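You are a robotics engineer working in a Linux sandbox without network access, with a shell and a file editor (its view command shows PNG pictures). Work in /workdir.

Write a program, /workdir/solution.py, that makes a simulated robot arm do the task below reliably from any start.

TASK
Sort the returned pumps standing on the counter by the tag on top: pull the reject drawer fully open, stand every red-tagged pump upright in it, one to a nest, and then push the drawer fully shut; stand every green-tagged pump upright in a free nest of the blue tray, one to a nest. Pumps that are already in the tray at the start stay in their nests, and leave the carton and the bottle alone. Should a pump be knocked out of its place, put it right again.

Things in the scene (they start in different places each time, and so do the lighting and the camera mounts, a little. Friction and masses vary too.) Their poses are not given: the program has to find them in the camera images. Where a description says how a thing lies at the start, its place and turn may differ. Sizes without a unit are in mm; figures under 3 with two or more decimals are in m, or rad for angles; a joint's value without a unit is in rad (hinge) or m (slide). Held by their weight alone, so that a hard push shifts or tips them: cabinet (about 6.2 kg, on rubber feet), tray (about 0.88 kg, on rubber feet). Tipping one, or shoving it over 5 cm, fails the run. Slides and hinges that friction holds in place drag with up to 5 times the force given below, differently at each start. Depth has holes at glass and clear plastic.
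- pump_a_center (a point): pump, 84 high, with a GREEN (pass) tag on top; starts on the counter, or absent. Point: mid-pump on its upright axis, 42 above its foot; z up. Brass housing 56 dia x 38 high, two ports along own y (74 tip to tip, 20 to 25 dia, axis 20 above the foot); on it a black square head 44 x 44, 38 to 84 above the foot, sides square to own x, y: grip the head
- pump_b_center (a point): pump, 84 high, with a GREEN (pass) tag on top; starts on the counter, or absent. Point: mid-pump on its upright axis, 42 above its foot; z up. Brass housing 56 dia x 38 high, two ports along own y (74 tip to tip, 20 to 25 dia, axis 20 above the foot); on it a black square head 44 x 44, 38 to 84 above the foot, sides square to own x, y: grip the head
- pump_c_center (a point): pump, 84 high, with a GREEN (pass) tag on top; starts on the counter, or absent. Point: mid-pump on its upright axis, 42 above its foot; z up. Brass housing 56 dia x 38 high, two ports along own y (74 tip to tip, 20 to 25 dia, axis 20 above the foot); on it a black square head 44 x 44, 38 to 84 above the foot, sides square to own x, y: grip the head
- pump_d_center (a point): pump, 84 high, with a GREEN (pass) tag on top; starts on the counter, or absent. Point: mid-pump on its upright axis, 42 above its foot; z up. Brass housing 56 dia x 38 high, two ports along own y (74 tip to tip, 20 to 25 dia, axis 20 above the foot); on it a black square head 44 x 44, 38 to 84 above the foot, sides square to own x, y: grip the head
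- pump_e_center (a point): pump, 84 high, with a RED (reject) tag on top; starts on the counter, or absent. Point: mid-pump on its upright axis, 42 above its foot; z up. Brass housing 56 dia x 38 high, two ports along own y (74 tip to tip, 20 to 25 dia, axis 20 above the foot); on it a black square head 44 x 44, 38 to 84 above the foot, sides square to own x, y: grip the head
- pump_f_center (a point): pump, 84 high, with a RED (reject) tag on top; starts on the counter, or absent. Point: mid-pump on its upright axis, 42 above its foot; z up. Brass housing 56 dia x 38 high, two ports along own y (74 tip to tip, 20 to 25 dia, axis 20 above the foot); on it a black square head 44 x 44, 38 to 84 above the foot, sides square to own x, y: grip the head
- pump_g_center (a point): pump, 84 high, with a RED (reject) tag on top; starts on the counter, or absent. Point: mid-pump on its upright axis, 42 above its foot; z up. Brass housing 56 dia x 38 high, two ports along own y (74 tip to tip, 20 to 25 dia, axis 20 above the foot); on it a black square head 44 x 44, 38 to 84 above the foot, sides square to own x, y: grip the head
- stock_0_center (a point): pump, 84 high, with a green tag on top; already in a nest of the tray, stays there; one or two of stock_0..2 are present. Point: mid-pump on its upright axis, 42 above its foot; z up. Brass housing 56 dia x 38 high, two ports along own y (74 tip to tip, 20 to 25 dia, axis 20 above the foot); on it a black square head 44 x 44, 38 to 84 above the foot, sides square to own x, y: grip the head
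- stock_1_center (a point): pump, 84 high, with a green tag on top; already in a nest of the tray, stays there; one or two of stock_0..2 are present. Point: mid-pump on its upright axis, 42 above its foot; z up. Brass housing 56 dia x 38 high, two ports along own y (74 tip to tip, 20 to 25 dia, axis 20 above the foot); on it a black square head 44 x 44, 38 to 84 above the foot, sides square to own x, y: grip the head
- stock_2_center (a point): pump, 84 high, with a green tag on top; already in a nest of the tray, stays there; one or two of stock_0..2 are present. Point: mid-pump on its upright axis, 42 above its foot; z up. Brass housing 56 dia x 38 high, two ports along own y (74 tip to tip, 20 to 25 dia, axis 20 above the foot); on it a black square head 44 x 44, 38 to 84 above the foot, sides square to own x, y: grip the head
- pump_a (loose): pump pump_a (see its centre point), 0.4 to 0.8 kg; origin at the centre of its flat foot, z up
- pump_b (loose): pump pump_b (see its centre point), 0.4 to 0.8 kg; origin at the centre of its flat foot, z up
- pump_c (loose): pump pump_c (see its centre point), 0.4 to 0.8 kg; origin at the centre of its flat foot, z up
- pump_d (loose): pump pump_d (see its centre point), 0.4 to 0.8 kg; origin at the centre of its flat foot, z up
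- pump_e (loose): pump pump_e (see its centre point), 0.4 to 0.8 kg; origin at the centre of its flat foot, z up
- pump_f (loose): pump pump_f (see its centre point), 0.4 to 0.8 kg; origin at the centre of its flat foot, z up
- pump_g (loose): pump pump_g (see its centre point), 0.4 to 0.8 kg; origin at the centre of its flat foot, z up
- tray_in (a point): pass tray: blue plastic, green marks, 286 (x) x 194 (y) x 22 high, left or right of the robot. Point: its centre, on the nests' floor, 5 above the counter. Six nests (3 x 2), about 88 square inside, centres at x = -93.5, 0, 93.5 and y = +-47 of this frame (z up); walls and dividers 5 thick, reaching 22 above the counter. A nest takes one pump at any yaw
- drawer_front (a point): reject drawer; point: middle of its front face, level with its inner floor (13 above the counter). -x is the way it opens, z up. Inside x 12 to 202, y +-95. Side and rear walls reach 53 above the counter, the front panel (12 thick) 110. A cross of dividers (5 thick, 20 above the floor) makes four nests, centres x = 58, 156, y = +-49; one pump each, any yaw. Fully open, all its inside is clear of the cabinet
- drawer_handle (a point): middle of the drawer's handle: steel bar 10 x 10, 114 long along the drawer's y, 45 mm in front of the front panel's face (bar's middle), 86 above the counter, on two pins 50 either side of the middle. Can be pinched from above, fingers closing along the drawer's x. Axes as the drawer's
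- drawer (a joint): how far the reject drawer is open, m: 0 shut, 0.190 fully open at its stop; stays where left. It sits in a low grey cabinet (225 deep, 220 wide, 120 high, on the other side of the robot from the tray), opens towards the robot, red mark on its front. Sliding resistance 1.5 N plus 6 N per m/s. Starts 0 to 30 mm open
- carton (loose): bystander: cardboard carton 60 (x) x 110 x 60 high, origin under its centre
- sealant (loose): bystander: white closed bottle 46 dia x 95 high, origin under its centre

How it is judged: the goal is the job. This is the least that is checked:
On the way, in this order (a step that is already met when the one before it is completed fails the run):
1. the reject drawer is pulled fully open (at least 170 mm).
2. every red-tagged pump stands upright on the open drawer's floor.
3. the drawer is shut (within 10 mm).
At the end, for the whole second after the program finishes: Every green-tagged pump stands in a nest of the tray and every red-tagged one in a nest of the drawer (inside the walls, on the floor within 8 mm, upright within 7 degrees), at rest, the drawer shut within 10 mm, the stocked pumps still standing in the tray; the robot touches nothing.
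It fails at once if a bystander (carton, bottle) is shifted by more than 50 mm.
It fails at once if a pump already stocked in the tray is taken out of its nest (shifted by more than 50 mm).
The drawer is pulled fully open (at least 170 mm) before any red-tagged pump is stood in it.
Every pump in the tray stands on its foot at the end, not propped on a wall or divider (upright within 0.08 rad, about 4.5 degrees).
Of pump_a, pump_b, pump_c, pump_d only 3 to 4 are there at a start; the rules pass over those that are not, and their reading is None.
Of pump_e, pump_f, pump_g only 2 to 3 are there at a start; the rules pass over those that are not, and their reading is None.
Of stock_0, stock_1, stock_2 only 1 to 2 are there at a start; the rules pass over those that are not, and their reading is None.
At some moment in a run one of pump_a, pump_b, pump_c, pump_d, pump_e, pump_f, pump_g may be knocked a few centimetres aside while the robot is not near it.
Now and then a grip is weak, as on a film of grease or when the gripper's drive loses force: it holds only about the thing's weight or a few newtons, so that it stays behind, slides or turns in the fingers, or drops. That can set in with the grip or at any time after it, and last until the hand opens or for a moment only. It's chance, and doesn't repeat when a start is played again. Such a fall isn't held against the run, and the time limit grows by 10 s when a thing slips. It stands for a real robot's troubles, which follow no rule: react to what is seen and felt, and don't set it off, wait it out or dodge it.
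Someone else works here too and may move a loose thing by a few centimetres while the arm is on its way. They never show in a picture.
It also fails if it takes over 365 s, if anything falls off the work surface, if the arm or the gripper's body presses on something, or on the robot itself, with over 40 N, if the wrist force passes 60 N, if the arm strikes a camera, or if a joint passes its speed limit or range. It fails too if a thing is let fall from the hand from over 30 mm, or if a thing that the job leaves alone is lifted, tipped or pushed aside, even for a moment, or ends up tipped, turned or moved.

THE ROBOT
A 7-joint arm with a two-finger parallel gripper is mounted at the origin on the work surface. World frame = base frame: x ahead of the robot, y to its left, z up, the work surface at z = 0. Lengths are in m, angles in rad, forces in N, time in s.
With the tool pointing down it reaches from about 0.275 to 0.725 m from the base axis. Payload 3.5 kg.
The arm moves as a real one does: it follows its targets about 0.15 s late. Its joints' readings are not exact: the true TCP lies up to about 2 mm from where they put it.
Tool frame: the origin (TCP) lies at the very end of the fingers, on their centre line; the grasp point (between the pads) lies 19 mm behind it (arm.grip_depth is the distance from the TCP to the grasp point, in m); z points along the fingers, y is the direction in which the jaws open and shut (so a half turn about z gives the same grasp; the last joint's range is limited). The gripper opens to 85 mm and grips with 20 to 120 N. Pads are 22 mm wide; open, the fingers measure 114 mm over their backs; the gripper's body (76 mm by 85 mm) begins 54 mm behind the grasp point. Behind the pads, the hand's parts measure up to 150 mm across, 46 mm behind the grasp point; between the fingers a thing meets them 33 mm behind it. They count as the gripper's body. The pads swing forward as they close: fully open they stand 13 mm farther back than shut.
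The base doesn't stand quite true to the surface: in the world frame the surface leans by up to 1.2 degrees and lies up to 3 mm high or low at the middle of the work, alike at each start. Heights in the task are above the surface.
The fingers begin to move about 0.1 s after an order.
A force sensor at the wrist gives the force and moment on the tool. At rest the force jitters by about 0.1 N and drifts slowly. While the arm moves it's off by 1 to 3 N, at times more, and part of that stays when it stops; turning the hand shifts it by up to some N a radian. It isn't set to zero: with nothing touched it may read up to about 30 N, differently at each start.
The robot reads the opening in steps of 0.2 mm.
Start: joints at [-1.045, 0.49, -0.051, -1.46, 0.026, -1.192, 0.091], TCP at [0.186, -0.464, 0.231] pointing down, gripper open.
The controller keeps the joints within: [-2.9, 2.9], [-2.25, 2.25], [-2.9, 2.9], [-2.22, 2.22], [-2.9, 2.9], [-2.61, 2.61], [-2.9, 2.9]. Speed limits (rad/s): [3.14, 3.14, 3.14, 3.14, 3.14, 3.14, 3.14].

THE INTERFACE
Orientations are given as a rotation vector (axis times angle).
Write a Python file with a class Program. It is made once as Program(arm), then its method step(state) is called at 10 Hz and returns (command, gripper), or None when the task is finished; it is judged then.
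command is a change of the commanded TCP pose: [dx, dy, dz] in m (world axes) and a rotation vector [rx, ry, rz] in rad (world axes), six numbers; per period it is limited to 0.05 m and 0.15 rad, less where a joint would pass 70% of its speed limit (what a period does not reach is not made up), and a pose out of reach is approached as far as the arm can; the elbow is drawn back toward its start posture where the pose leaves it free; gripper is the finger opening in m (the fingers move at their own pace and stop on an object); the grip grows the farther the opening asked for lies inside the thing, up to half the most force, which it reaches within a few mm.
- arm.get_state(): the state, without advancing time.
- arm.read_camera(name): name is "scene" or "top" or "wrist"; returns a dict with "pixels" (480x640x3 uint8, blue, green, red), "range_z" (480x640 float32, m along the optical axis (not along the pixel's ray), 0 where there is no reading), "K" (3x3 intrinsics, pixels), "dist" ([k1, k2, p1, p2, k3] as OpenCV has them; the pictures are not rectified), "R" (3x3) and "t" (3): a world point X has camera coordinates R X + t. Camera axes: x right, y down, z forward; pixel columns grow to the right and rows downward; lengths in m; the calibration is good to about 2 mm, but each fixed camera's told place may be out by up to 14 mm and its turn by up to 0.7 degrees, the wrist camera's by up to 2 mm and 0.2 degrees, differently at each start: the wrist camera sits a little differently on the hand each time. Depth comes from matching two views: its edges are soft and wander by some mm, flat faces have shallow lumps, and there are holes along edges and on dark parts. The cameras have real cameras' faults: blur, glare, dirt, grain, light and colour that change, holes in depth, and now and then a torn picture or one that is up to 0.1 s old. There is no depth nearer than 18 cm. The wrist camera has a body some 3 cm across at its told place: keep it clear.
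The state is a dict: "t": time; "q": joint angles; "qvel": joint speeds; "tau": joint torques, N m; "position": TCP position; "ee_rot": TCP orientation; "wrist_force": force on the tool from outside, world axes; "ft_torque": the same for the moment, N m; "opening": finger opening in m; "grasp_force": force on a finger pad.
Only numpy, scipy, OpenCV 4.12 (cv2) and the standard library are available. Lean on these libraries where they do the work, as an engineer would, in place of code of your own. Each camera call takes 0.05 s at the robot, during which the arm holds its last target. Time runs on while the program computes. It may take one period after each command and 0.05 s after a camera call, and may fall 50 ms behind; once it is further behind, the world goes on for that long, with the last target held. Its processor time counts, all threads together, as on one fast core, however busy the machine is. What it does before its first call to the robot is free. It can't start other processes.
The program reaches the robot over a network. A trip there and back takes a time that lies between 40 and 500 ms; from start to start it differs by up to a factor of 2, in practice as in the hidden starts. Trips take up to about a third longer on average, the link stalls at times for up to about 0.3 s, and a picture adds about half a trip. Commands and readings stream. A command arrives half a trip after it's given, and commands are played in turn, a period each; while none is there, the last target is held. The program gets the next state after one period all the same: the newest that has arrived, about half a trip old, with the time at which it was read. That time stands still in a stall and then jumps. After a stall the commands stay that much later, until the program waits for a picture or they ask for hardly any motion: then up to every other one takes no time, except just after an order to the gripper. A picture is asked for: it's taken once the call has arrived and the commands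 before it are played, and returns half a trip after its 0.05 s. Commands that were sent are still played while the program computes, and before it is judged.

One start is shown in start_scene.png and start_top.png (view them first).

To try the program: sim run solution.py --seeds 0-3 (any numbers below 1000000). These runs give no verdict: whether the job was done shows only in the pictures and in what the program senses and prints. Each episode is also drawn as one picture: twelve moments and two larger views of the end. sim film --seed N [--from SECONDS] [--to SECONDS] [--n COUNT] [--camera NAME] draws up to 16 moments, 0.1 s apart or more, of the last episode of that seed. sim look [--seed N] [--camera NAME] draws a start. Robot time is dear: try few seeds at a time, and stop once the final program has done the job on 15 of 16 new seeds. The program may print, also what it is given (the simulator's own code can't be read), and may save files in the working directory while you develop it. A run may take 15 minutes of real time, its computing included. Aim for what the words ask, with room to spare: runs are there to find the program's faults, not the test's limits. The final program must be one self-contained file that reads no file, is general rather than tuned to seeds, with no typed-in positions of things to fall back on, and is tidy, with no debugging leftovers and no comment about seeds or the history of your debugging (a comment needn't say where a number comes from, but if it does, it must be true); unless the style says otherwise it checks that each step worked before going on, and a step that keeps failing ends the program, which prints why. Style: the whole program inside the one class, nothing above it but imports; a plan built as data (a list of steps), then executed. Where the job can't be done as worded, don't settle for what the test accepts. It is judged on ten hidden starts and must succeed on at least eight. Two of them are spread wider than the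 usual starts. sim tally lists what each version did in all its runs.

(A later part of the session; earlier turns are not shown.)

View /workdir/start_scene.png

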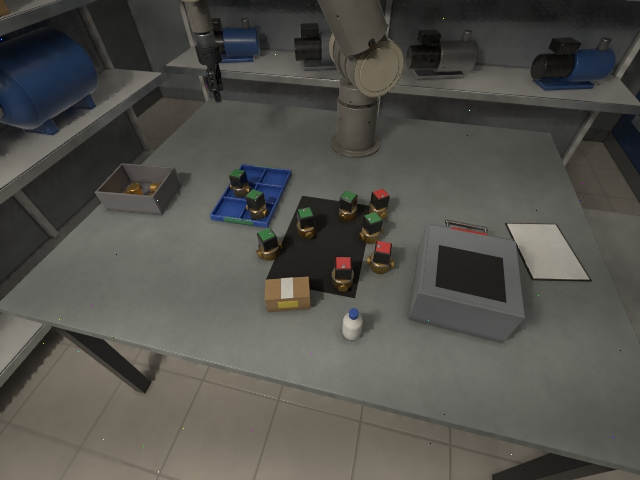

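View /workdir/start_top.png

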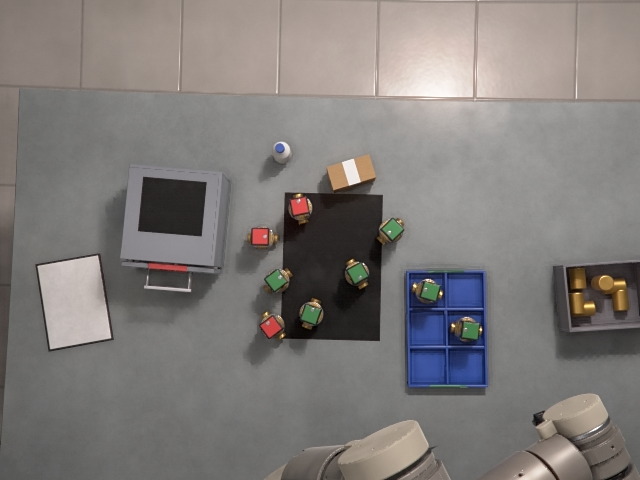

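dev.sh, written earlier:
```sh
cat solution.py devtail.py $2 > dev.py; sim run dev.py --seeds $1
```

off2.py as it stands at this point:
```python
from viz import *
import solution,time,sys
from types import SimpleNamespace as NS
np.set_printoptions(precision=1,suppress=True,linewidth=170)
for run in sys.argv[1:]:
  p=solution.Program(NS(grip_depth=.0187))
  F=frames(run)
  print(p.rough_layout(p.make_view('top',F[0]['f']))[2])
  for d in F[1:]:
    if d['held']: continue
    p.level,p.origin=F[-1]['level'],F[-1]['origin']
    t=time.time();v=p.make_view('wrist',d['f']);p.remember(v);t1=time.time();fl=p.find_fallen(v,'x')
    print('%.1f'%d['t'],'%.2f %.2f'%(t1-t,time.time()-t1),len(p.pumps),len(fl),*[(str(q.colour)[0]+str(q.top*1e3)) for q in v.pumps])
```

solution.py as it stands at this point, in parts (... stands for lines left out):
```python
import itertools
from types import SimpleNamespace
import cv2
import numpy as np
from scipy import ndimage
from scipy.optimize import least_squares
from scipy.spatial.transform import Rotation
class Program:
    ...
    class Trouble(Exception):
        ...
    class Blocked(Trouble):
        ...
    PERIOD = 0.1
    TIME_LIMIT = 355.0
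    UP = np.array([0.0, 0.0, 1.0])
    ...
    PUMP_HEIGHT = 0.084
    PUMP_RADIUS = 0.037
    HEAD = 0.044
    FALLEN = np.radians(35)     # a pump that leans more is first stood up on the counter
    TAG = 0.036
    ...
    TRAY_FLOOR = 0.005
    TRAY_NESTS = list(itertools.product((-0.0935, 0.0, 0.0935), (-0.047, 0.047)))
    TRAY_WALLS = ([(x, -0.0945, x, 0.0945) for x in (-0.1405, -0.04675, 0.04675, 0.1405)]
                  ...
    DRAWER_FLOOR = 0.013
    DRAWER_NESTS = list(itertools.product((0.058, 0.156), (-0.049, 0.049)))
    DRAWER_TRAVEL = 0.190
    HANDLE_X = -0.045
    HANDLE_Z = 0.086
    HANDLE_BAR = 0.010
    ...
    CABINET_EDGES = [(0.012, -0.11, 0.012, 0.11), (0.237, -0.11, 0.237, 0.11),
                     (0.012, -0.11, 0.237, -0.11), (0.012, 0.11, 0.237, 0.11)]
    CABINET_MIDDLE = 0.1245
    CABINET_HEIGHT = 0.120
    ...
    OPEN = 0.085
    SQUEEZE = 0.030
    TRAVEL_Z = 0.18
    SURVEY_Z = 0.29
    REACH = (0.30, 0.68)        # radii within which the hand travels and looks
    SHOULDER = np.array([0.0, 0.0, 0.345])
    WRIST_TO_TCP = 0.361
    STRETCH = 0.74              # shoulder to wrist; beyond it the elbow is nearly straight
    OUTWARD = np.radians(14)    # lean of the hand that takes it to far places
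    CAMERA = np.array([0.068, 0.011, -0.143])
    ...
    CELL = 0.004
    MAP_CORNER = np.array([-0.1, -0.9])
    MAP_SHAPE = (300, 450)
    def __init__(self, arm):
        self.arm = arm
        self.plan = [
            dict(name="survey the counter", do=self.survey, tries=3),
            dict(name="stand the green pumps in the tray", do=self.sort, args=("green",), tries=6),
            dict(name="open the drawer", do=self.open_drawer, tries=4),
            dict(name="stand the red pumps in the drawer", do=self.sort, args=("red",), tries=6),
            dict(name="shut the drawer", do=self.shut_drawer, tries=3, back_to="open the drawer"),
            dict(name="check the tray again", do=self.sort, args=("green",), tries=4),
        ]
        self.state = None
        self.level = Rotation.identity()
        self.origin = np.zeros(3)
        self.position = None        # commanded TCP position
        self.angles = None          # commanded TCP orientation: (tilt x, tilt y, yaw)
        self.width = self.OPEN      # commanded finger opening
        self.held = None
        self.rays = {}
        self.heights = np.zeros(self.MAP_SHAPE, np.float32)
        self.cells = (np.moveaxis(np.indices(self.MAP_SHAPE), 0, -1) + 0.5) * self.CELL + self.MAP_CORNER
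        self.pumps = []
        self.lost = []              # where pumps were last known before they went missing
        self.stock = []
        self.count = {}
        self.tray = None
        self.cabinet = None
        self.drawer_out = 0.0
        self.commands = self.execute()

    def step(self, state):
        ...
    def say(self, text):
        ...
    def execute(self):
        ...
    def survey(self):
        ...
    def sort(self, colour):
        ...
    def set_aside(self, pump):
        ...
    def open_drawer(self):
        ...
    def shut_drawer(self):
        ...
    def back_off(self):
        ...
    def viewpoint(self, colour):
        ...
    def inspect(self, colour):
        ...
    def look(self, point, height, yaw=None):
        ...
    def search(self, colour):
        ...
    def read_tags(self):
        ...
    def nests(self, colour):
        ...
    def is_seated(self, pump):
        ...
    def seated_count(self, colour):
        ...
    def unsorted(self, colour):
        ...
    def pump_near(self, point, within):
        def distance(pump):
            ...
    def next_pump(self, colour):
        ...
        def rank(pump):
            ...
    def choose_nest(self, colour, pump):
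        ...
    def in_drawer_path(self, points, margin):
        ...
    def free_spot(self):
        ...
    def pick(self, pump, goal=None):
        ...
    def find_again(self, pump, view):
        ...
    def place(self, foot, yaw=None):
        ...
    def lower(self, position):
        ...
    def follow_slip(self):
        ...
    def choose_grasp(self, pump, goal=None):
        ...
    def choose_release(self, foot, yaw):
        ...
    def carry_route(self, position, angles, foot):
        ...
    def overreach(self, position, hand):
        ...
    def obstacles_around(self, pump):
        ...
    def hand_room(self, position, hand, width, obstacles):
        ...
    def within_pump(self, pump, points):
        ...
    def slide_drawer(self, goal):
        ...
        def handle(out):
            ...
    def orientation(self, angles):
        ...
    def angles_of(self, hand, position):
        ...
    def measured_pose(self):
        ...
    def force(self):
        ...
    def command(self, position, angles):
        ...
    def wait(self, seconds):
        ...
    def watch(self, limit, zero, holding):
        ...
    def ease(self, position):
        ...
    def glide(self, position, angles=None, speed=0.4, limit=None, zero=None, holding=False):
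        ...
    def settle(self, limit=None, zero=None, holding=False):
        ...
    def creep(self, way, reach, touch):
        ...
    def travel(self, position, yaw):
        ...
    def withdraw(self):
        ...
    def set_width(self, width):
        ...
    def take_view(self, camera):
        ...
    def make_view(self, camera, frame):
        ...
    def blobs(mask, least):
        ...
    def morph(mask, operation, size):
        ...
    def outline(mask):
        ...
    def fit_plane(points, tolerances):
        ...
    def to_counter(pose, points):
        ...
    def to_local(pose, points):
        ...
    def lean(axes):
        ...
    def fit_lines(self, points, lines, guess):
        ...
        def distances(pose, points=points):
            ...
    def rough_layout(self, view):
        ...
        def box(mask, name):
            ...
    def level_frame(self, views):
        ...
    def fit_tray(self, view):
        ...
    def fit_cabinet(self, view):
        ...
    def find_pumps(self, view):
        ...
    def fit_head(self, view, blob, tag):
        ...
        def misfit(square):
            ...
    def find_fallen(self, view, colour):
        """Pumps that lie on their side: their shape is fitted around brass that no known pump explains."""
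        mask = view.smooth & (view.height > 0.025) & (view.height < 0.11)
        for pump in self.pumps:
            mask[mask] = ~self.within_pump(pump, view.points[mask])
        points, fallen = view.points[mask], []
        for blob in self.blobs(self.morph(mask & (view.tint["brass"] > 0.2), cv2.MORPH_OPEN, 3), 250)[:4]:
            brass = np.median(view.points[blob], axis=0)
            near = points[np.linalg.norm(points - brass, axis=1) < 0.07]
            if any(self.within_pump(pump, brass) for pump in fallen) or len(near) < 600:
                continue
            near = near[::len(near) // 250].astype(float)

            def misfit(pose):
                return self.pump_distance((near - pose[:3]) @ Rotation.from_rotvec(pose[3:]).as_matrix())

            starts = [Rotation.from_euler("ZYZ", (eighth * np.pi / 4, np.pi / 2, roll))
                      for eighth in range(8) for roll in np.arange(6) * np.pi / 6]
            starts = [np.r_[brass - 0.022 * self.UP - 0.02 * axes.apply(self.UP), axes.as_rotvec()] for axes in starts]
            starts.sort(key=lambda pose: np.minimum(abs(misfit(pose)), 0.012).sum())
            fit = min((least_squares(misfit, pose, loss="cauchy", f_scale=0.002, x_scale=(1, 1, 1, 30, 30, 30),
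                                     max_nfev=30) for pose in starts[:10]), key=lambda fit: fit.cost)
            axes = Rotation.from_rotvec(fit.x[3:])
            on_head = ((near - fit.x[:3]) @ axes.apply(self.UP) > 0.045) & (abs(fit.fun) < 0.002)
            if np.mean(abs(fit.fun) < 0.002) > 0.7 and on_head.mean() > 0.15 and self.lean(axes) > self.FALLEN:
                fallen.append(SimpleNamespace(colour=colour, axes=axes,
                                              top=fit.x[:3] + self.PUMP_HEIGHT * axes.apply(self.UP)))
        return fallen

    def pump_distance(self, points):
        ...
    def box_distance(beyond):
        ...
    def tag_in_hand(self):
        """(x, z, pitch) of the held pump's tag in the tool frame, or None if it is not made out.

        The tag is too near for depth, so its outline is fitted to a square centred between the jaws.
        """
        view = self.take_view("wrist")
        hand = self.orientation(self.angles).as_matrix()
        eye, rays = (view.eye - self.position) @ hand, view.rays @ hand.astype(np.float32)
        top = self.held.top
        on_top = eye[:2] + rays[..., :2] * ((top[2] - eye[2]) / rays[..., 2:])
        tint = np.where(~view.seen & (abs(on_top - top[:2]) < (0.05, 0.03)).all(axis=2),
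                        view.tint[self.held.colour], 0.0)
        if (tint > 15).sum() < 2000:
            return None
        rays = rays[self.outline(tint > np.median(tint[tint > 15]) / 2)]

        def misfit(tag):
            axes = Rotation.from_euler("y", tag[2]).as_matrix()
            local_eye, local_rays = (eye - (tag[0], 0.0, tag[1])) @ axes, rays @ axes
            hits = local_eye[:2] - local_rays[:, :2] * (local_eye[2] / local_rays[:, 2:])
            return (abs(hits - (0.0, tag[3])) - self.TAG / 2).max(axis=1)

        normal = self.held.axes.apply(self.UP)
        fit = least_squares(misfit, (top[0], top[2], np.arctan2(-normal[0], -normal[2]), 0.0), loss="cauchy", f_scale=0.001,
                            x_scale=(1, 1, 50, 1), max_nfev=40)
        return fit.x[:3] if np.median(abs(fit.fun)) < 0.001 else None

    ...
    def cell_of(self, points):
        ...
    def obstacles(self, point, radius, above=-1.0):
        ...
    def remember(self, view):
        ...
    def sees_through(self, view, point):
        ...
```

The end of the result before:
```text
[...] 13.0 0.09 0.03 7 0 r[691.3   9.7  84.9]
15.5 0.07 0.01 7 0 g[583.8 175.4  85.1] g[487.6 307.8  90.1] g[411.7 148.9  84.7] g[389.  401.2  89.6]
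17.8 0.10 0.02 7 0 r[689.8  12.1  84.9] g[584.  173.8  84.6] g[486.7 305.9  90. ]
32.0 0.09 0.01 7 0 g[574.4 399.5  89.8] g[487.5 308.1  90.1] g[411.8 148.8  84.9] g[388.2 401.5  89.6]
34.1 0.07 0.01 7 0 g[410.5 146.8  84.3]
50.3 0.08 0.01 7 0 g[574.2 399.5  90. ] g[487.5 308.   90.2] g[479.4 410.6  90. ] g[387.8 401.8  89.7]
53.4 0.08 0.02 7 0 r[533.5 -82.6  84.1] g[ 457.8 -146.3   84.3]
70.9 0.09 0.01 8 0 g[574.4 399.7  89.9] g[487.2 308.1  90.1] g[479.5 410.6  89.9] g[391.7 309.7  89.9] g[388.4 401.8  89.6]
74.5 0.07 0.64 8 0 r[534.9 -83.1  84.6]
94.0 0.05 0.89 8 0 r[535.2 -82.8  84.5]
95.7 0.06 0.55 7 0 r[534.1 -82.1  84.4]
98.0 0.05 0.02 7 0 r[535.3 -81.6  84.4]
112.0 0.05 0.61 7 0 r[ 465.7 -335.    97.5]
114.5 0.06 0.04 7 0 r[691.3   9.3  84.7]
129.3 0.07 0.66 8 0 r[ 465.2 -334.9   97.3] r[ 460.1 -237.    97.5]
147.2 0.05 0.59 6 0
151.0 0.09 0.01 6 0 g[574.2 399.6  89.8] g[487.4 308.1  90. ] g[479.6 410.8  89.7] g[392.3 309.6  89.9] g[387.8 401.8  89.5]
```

```bash
cd /workdir; cat > ed.py <<'E'
import re
s=open('solution.py').read()
def method(name,new):
    global s
    m=re.search(r'^    def %s\(.*?(?=^    def |^    @|^    # ---|\Z)'%name,s,re.S|re.M)
    assert m,name
    s=s[:m.start()]+new.strip('\n')+'\n\n'+s[m.end():]
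def rep(a,b):
    global s
    assert s.count(a)==1,(a,s.count(a))
    s=s.replace(a,b)
def save(): open('solution.py','w').write(s.rstrip()+'\n')
E
python3 - <<'E'
from ed import *
rep('''        hand = self.orientation(self.angles).as_matrix()
        eye, rays = (view.eye - self.position) @ hand, view.rays @ hand.astype(np.float32)
''','''        if self.hand_eye is None:
            position, angles = self.measured_pose()
            hand = self.orientation(angles).as_matrix()
            self.hand_eye = (view.eye - position) @ hand, view.rays @ hand.astype(np.float32)
        eye, rays = self.hand_eye
''')
rep('''        self.rays = {}
''','''        self.rays = {}              # each camera's pixel rays in its own frame
        self.hand_eye = None        # the wrist camera's place and pixel rays in the tool frame
''')
rep('''        mask = view.smooth & (view.height > 0.025) & (view.height < 0.11)
''','''        mask = view.smooth & (view.height > 0.025) & (view.height < 0.11)
        mask &= np.linalg.norm(view.points[..., :2], axis=2) < 0.8
''')
rep('''            if np.mean(abs(fit.fun) < 0.002) > 0.7 and''','''            if DBG: print(brass*1e3,np.mean(abs(fit.fun) < 0.002),on_head.mean(),np.degrees(self.lean(axes)),fit.x[:3]*1e3)
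            if np.mean(abs(fit.fun) < 0.002) > 0.7 and''')
import ed
open('sol_dbg.py','w').write(ed.s+'DBG=1\n')
ed.s=re.sub(r'.*if DBG.*\n','',ed.s); save()
E
sed 's/import solution/import sol_dbg as solution/' off2.py > off3.py; python3 off3.py 248568 | head -20
cat > inj1.py <<'E'
_B2=Program
class Program(_B2):
    _n=0
    def carry_route(s,*a):
        r=super().carry_route(*a); s._n+=1
        if s._n in (1,3,5,8): s._drop=int({1:15,3:22,5:24,8:24}[s._n])
        return r
    _drop=-99
    def step(s,st):
        c=super().step(st); s._drop-=1
        if c is not None and -3<s._drop<=0: return c[0],0.05
        return c
E
sh dev.sh 4 inj1.py
```

```text
[array([ 0.5, -0.2,  0.1], dtype=float32), array([ 0.4, -0.2,  0.1], dtype=float32), array([ 0.6, -0.3,  0.1], dtype=float32), array([ 0.5, -0.4,  0.1], dtype=float32), array([0.5, 0.2, 0.1], dtype=float32), array([0.7, 0.2, 0.1], dtype=float32), array([ 0.7, -0.1,  0.1], dtype=float32), array([0.8, 0.1, 0.1], dtype=float32)]
[ 473.  -605.1   41.5] 0.43529411764705883 0.20784313725490197 87.25328300134117 [ 414.  -595.1   60.3]
[ 522.1 -596.2   36.1] 0.4603174603174603 0.25396825396825395 83.58865110201042 [ 553.7 -579.2   55.5]
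4.3 0.13 0.65 4 0 g[ 619.1 -332.    90.5] g[ 525.8 -425.1   90.4] N[ 425.8 -155.1   85.6] N[ 521.1 -175.8   85.7]
6.7 0.09 0.03 7 0 g[686.3 160.8  85.2] g[ 660.9 -109.4   84.9] g[ 521.3 -174.4   85.1] r[ 426.1 -154.5   84.7] N[534.8 157.9  85.2]
9.3 0.07 0.02 7 0 g[686.9 161.8  85.3] r[536.2 159.2  85.1]
11.2 0.04 0.02 7 0
[ 473.  -605.5   41.9] 0.4474708171206226 0.2607003891050584 86.46036665209255 [ 413.6 -594.5   59.9]
[ 521.8 -596.2   36.5] 0.5019305019305019 0.2702702702702703 84.47220087072 [ 554.3 -579.4   56.8]
14.8 0.10 0.69 7 0 g[ 619.1 -332.    90.7] g[ 525.6 -425.3   90.5] g[ 521.3 -175.6   85.8] r[ 425.6 -155.8   85.9]
17.2 0.13 0.03 7 0 g[ 619.6 -332.    90.6] g[ 522.3 -176.1   85.5] r[ 426.1 -155.3   85.7]
[ 472.7 -605.    41.8] 0.3359375 0.23046875 78.98610676988322 [ 424.6 -594.6   43.4]
[ 521.7 -596.4   36.2] 0.3486590038314176 0.13026819923371646 115.14679470531806 [ 548.3 -582.2   68.3]
31.1 0.08 0.66 7 0 g[ 618.9 -332.2   90.6] g[ 525.7 -425.3   90.4] g[ 435.7 -430.4   90.6] r[ 424.7 -156.3   86.7]
33.7 0.05 0.02 7 0 g[ 662.4 -110.5   85.7]
[ 472.3 -605.5   41.5] 0.29844961240310075 0.18604651162790697 84.79412251287785 [ 424.7 -589.2   50.6]
[ 521.9 -596.    36.1] 0.45136186770428016 0.2529182879377432 83.7234350409649 [ 553.  -578.4   55.9]
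51.6 0.10 0.66 8 0 g[ 619.2 -426.3   90.2] g[ 619.  -331.9   90.4] g[ 525.5 -425.5   90.3] g[ 436.1 -430.4   90.4] r[ 424.8 -155.3   86.3]
54.6 0.08 0.04 8 0 g[687.3 160.5  85.4] r[536.7 156.9  85.6]
[ 472.6 -605.5   41.8] 0.31007751937984496 0.1937984496124031 79.98527695496566 [ 428.3 -591.4   43.4]
seed 4: stopped at 14.07 s: the program stopped with an error, or used up its computing time (14.07 s, 0.36 s of it while the program computed)
  peaks (forces smoothed over 0.04 s; joint_speed as a share of its limit): {'wrist_N': 1.98, 'joint_speed': 0.28}
  printed:
    Traceback (most recent call last):
      File "/workdir/dev.py", line 1052, in step
        c=super().step(st); s._drop-=1
      File "/workdir/dev.py", line 1019, in step
        try: c=super().step(st)
               ~~~~~~~~~~~~^^^^
      File "/workdir/dev.py", line 103, in step
        command = next(self.commands, None)
      File "/workdir/dev.py", line 122, in execute
        yield from step["do"](*step.get("args", ()))
      File "/workdir/dev.py", line 173, in sort
        pump = self.next_pump(colour)
      File "/workdir/dev.py", line 308, in next_pump
        return min(self.unsorted(colour), key=rank)
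      File "/workdir/dev.py", line 307, in rank
        return -min(self.choose_grasp(pump).room, 0.004), np.linalg.norm(pump.top - goal)
                    ~~~~~~~~~~~~~~~~~^^^^^^
      File "/workdir/dev.py", line 468, in choose_grasp
        position = pump.top - pump.axes.apply(self.UP) * depth + hand.apply(self.UP) * self.arm.grip_depth
                                                                                       ^^^^^^^^^^^^^^^^^^^
    AttributeError: '_Arm' object has no attribute 'grip_depth'
    data/run_558037
    [  8.9 s] tray [ 448.9 -281.    -2.2] (2.5 2.3 1.6|0.0) (2.7 2.8 1.1|0.0)
    [  8.9 s] cab [628.  372.3  -2.8] out 28.2
    [ 11.4 s] pumps: {'green': 6, 'red': 3}, of which 2 in the tray
    [ 11.4 s] done: survey the counter
    [ 13.8 s] tray [ 448.8 -281.2   -2. ] 
seed 4 drawn, picture: /workdir/pics/film_7_4.png
1 run
```

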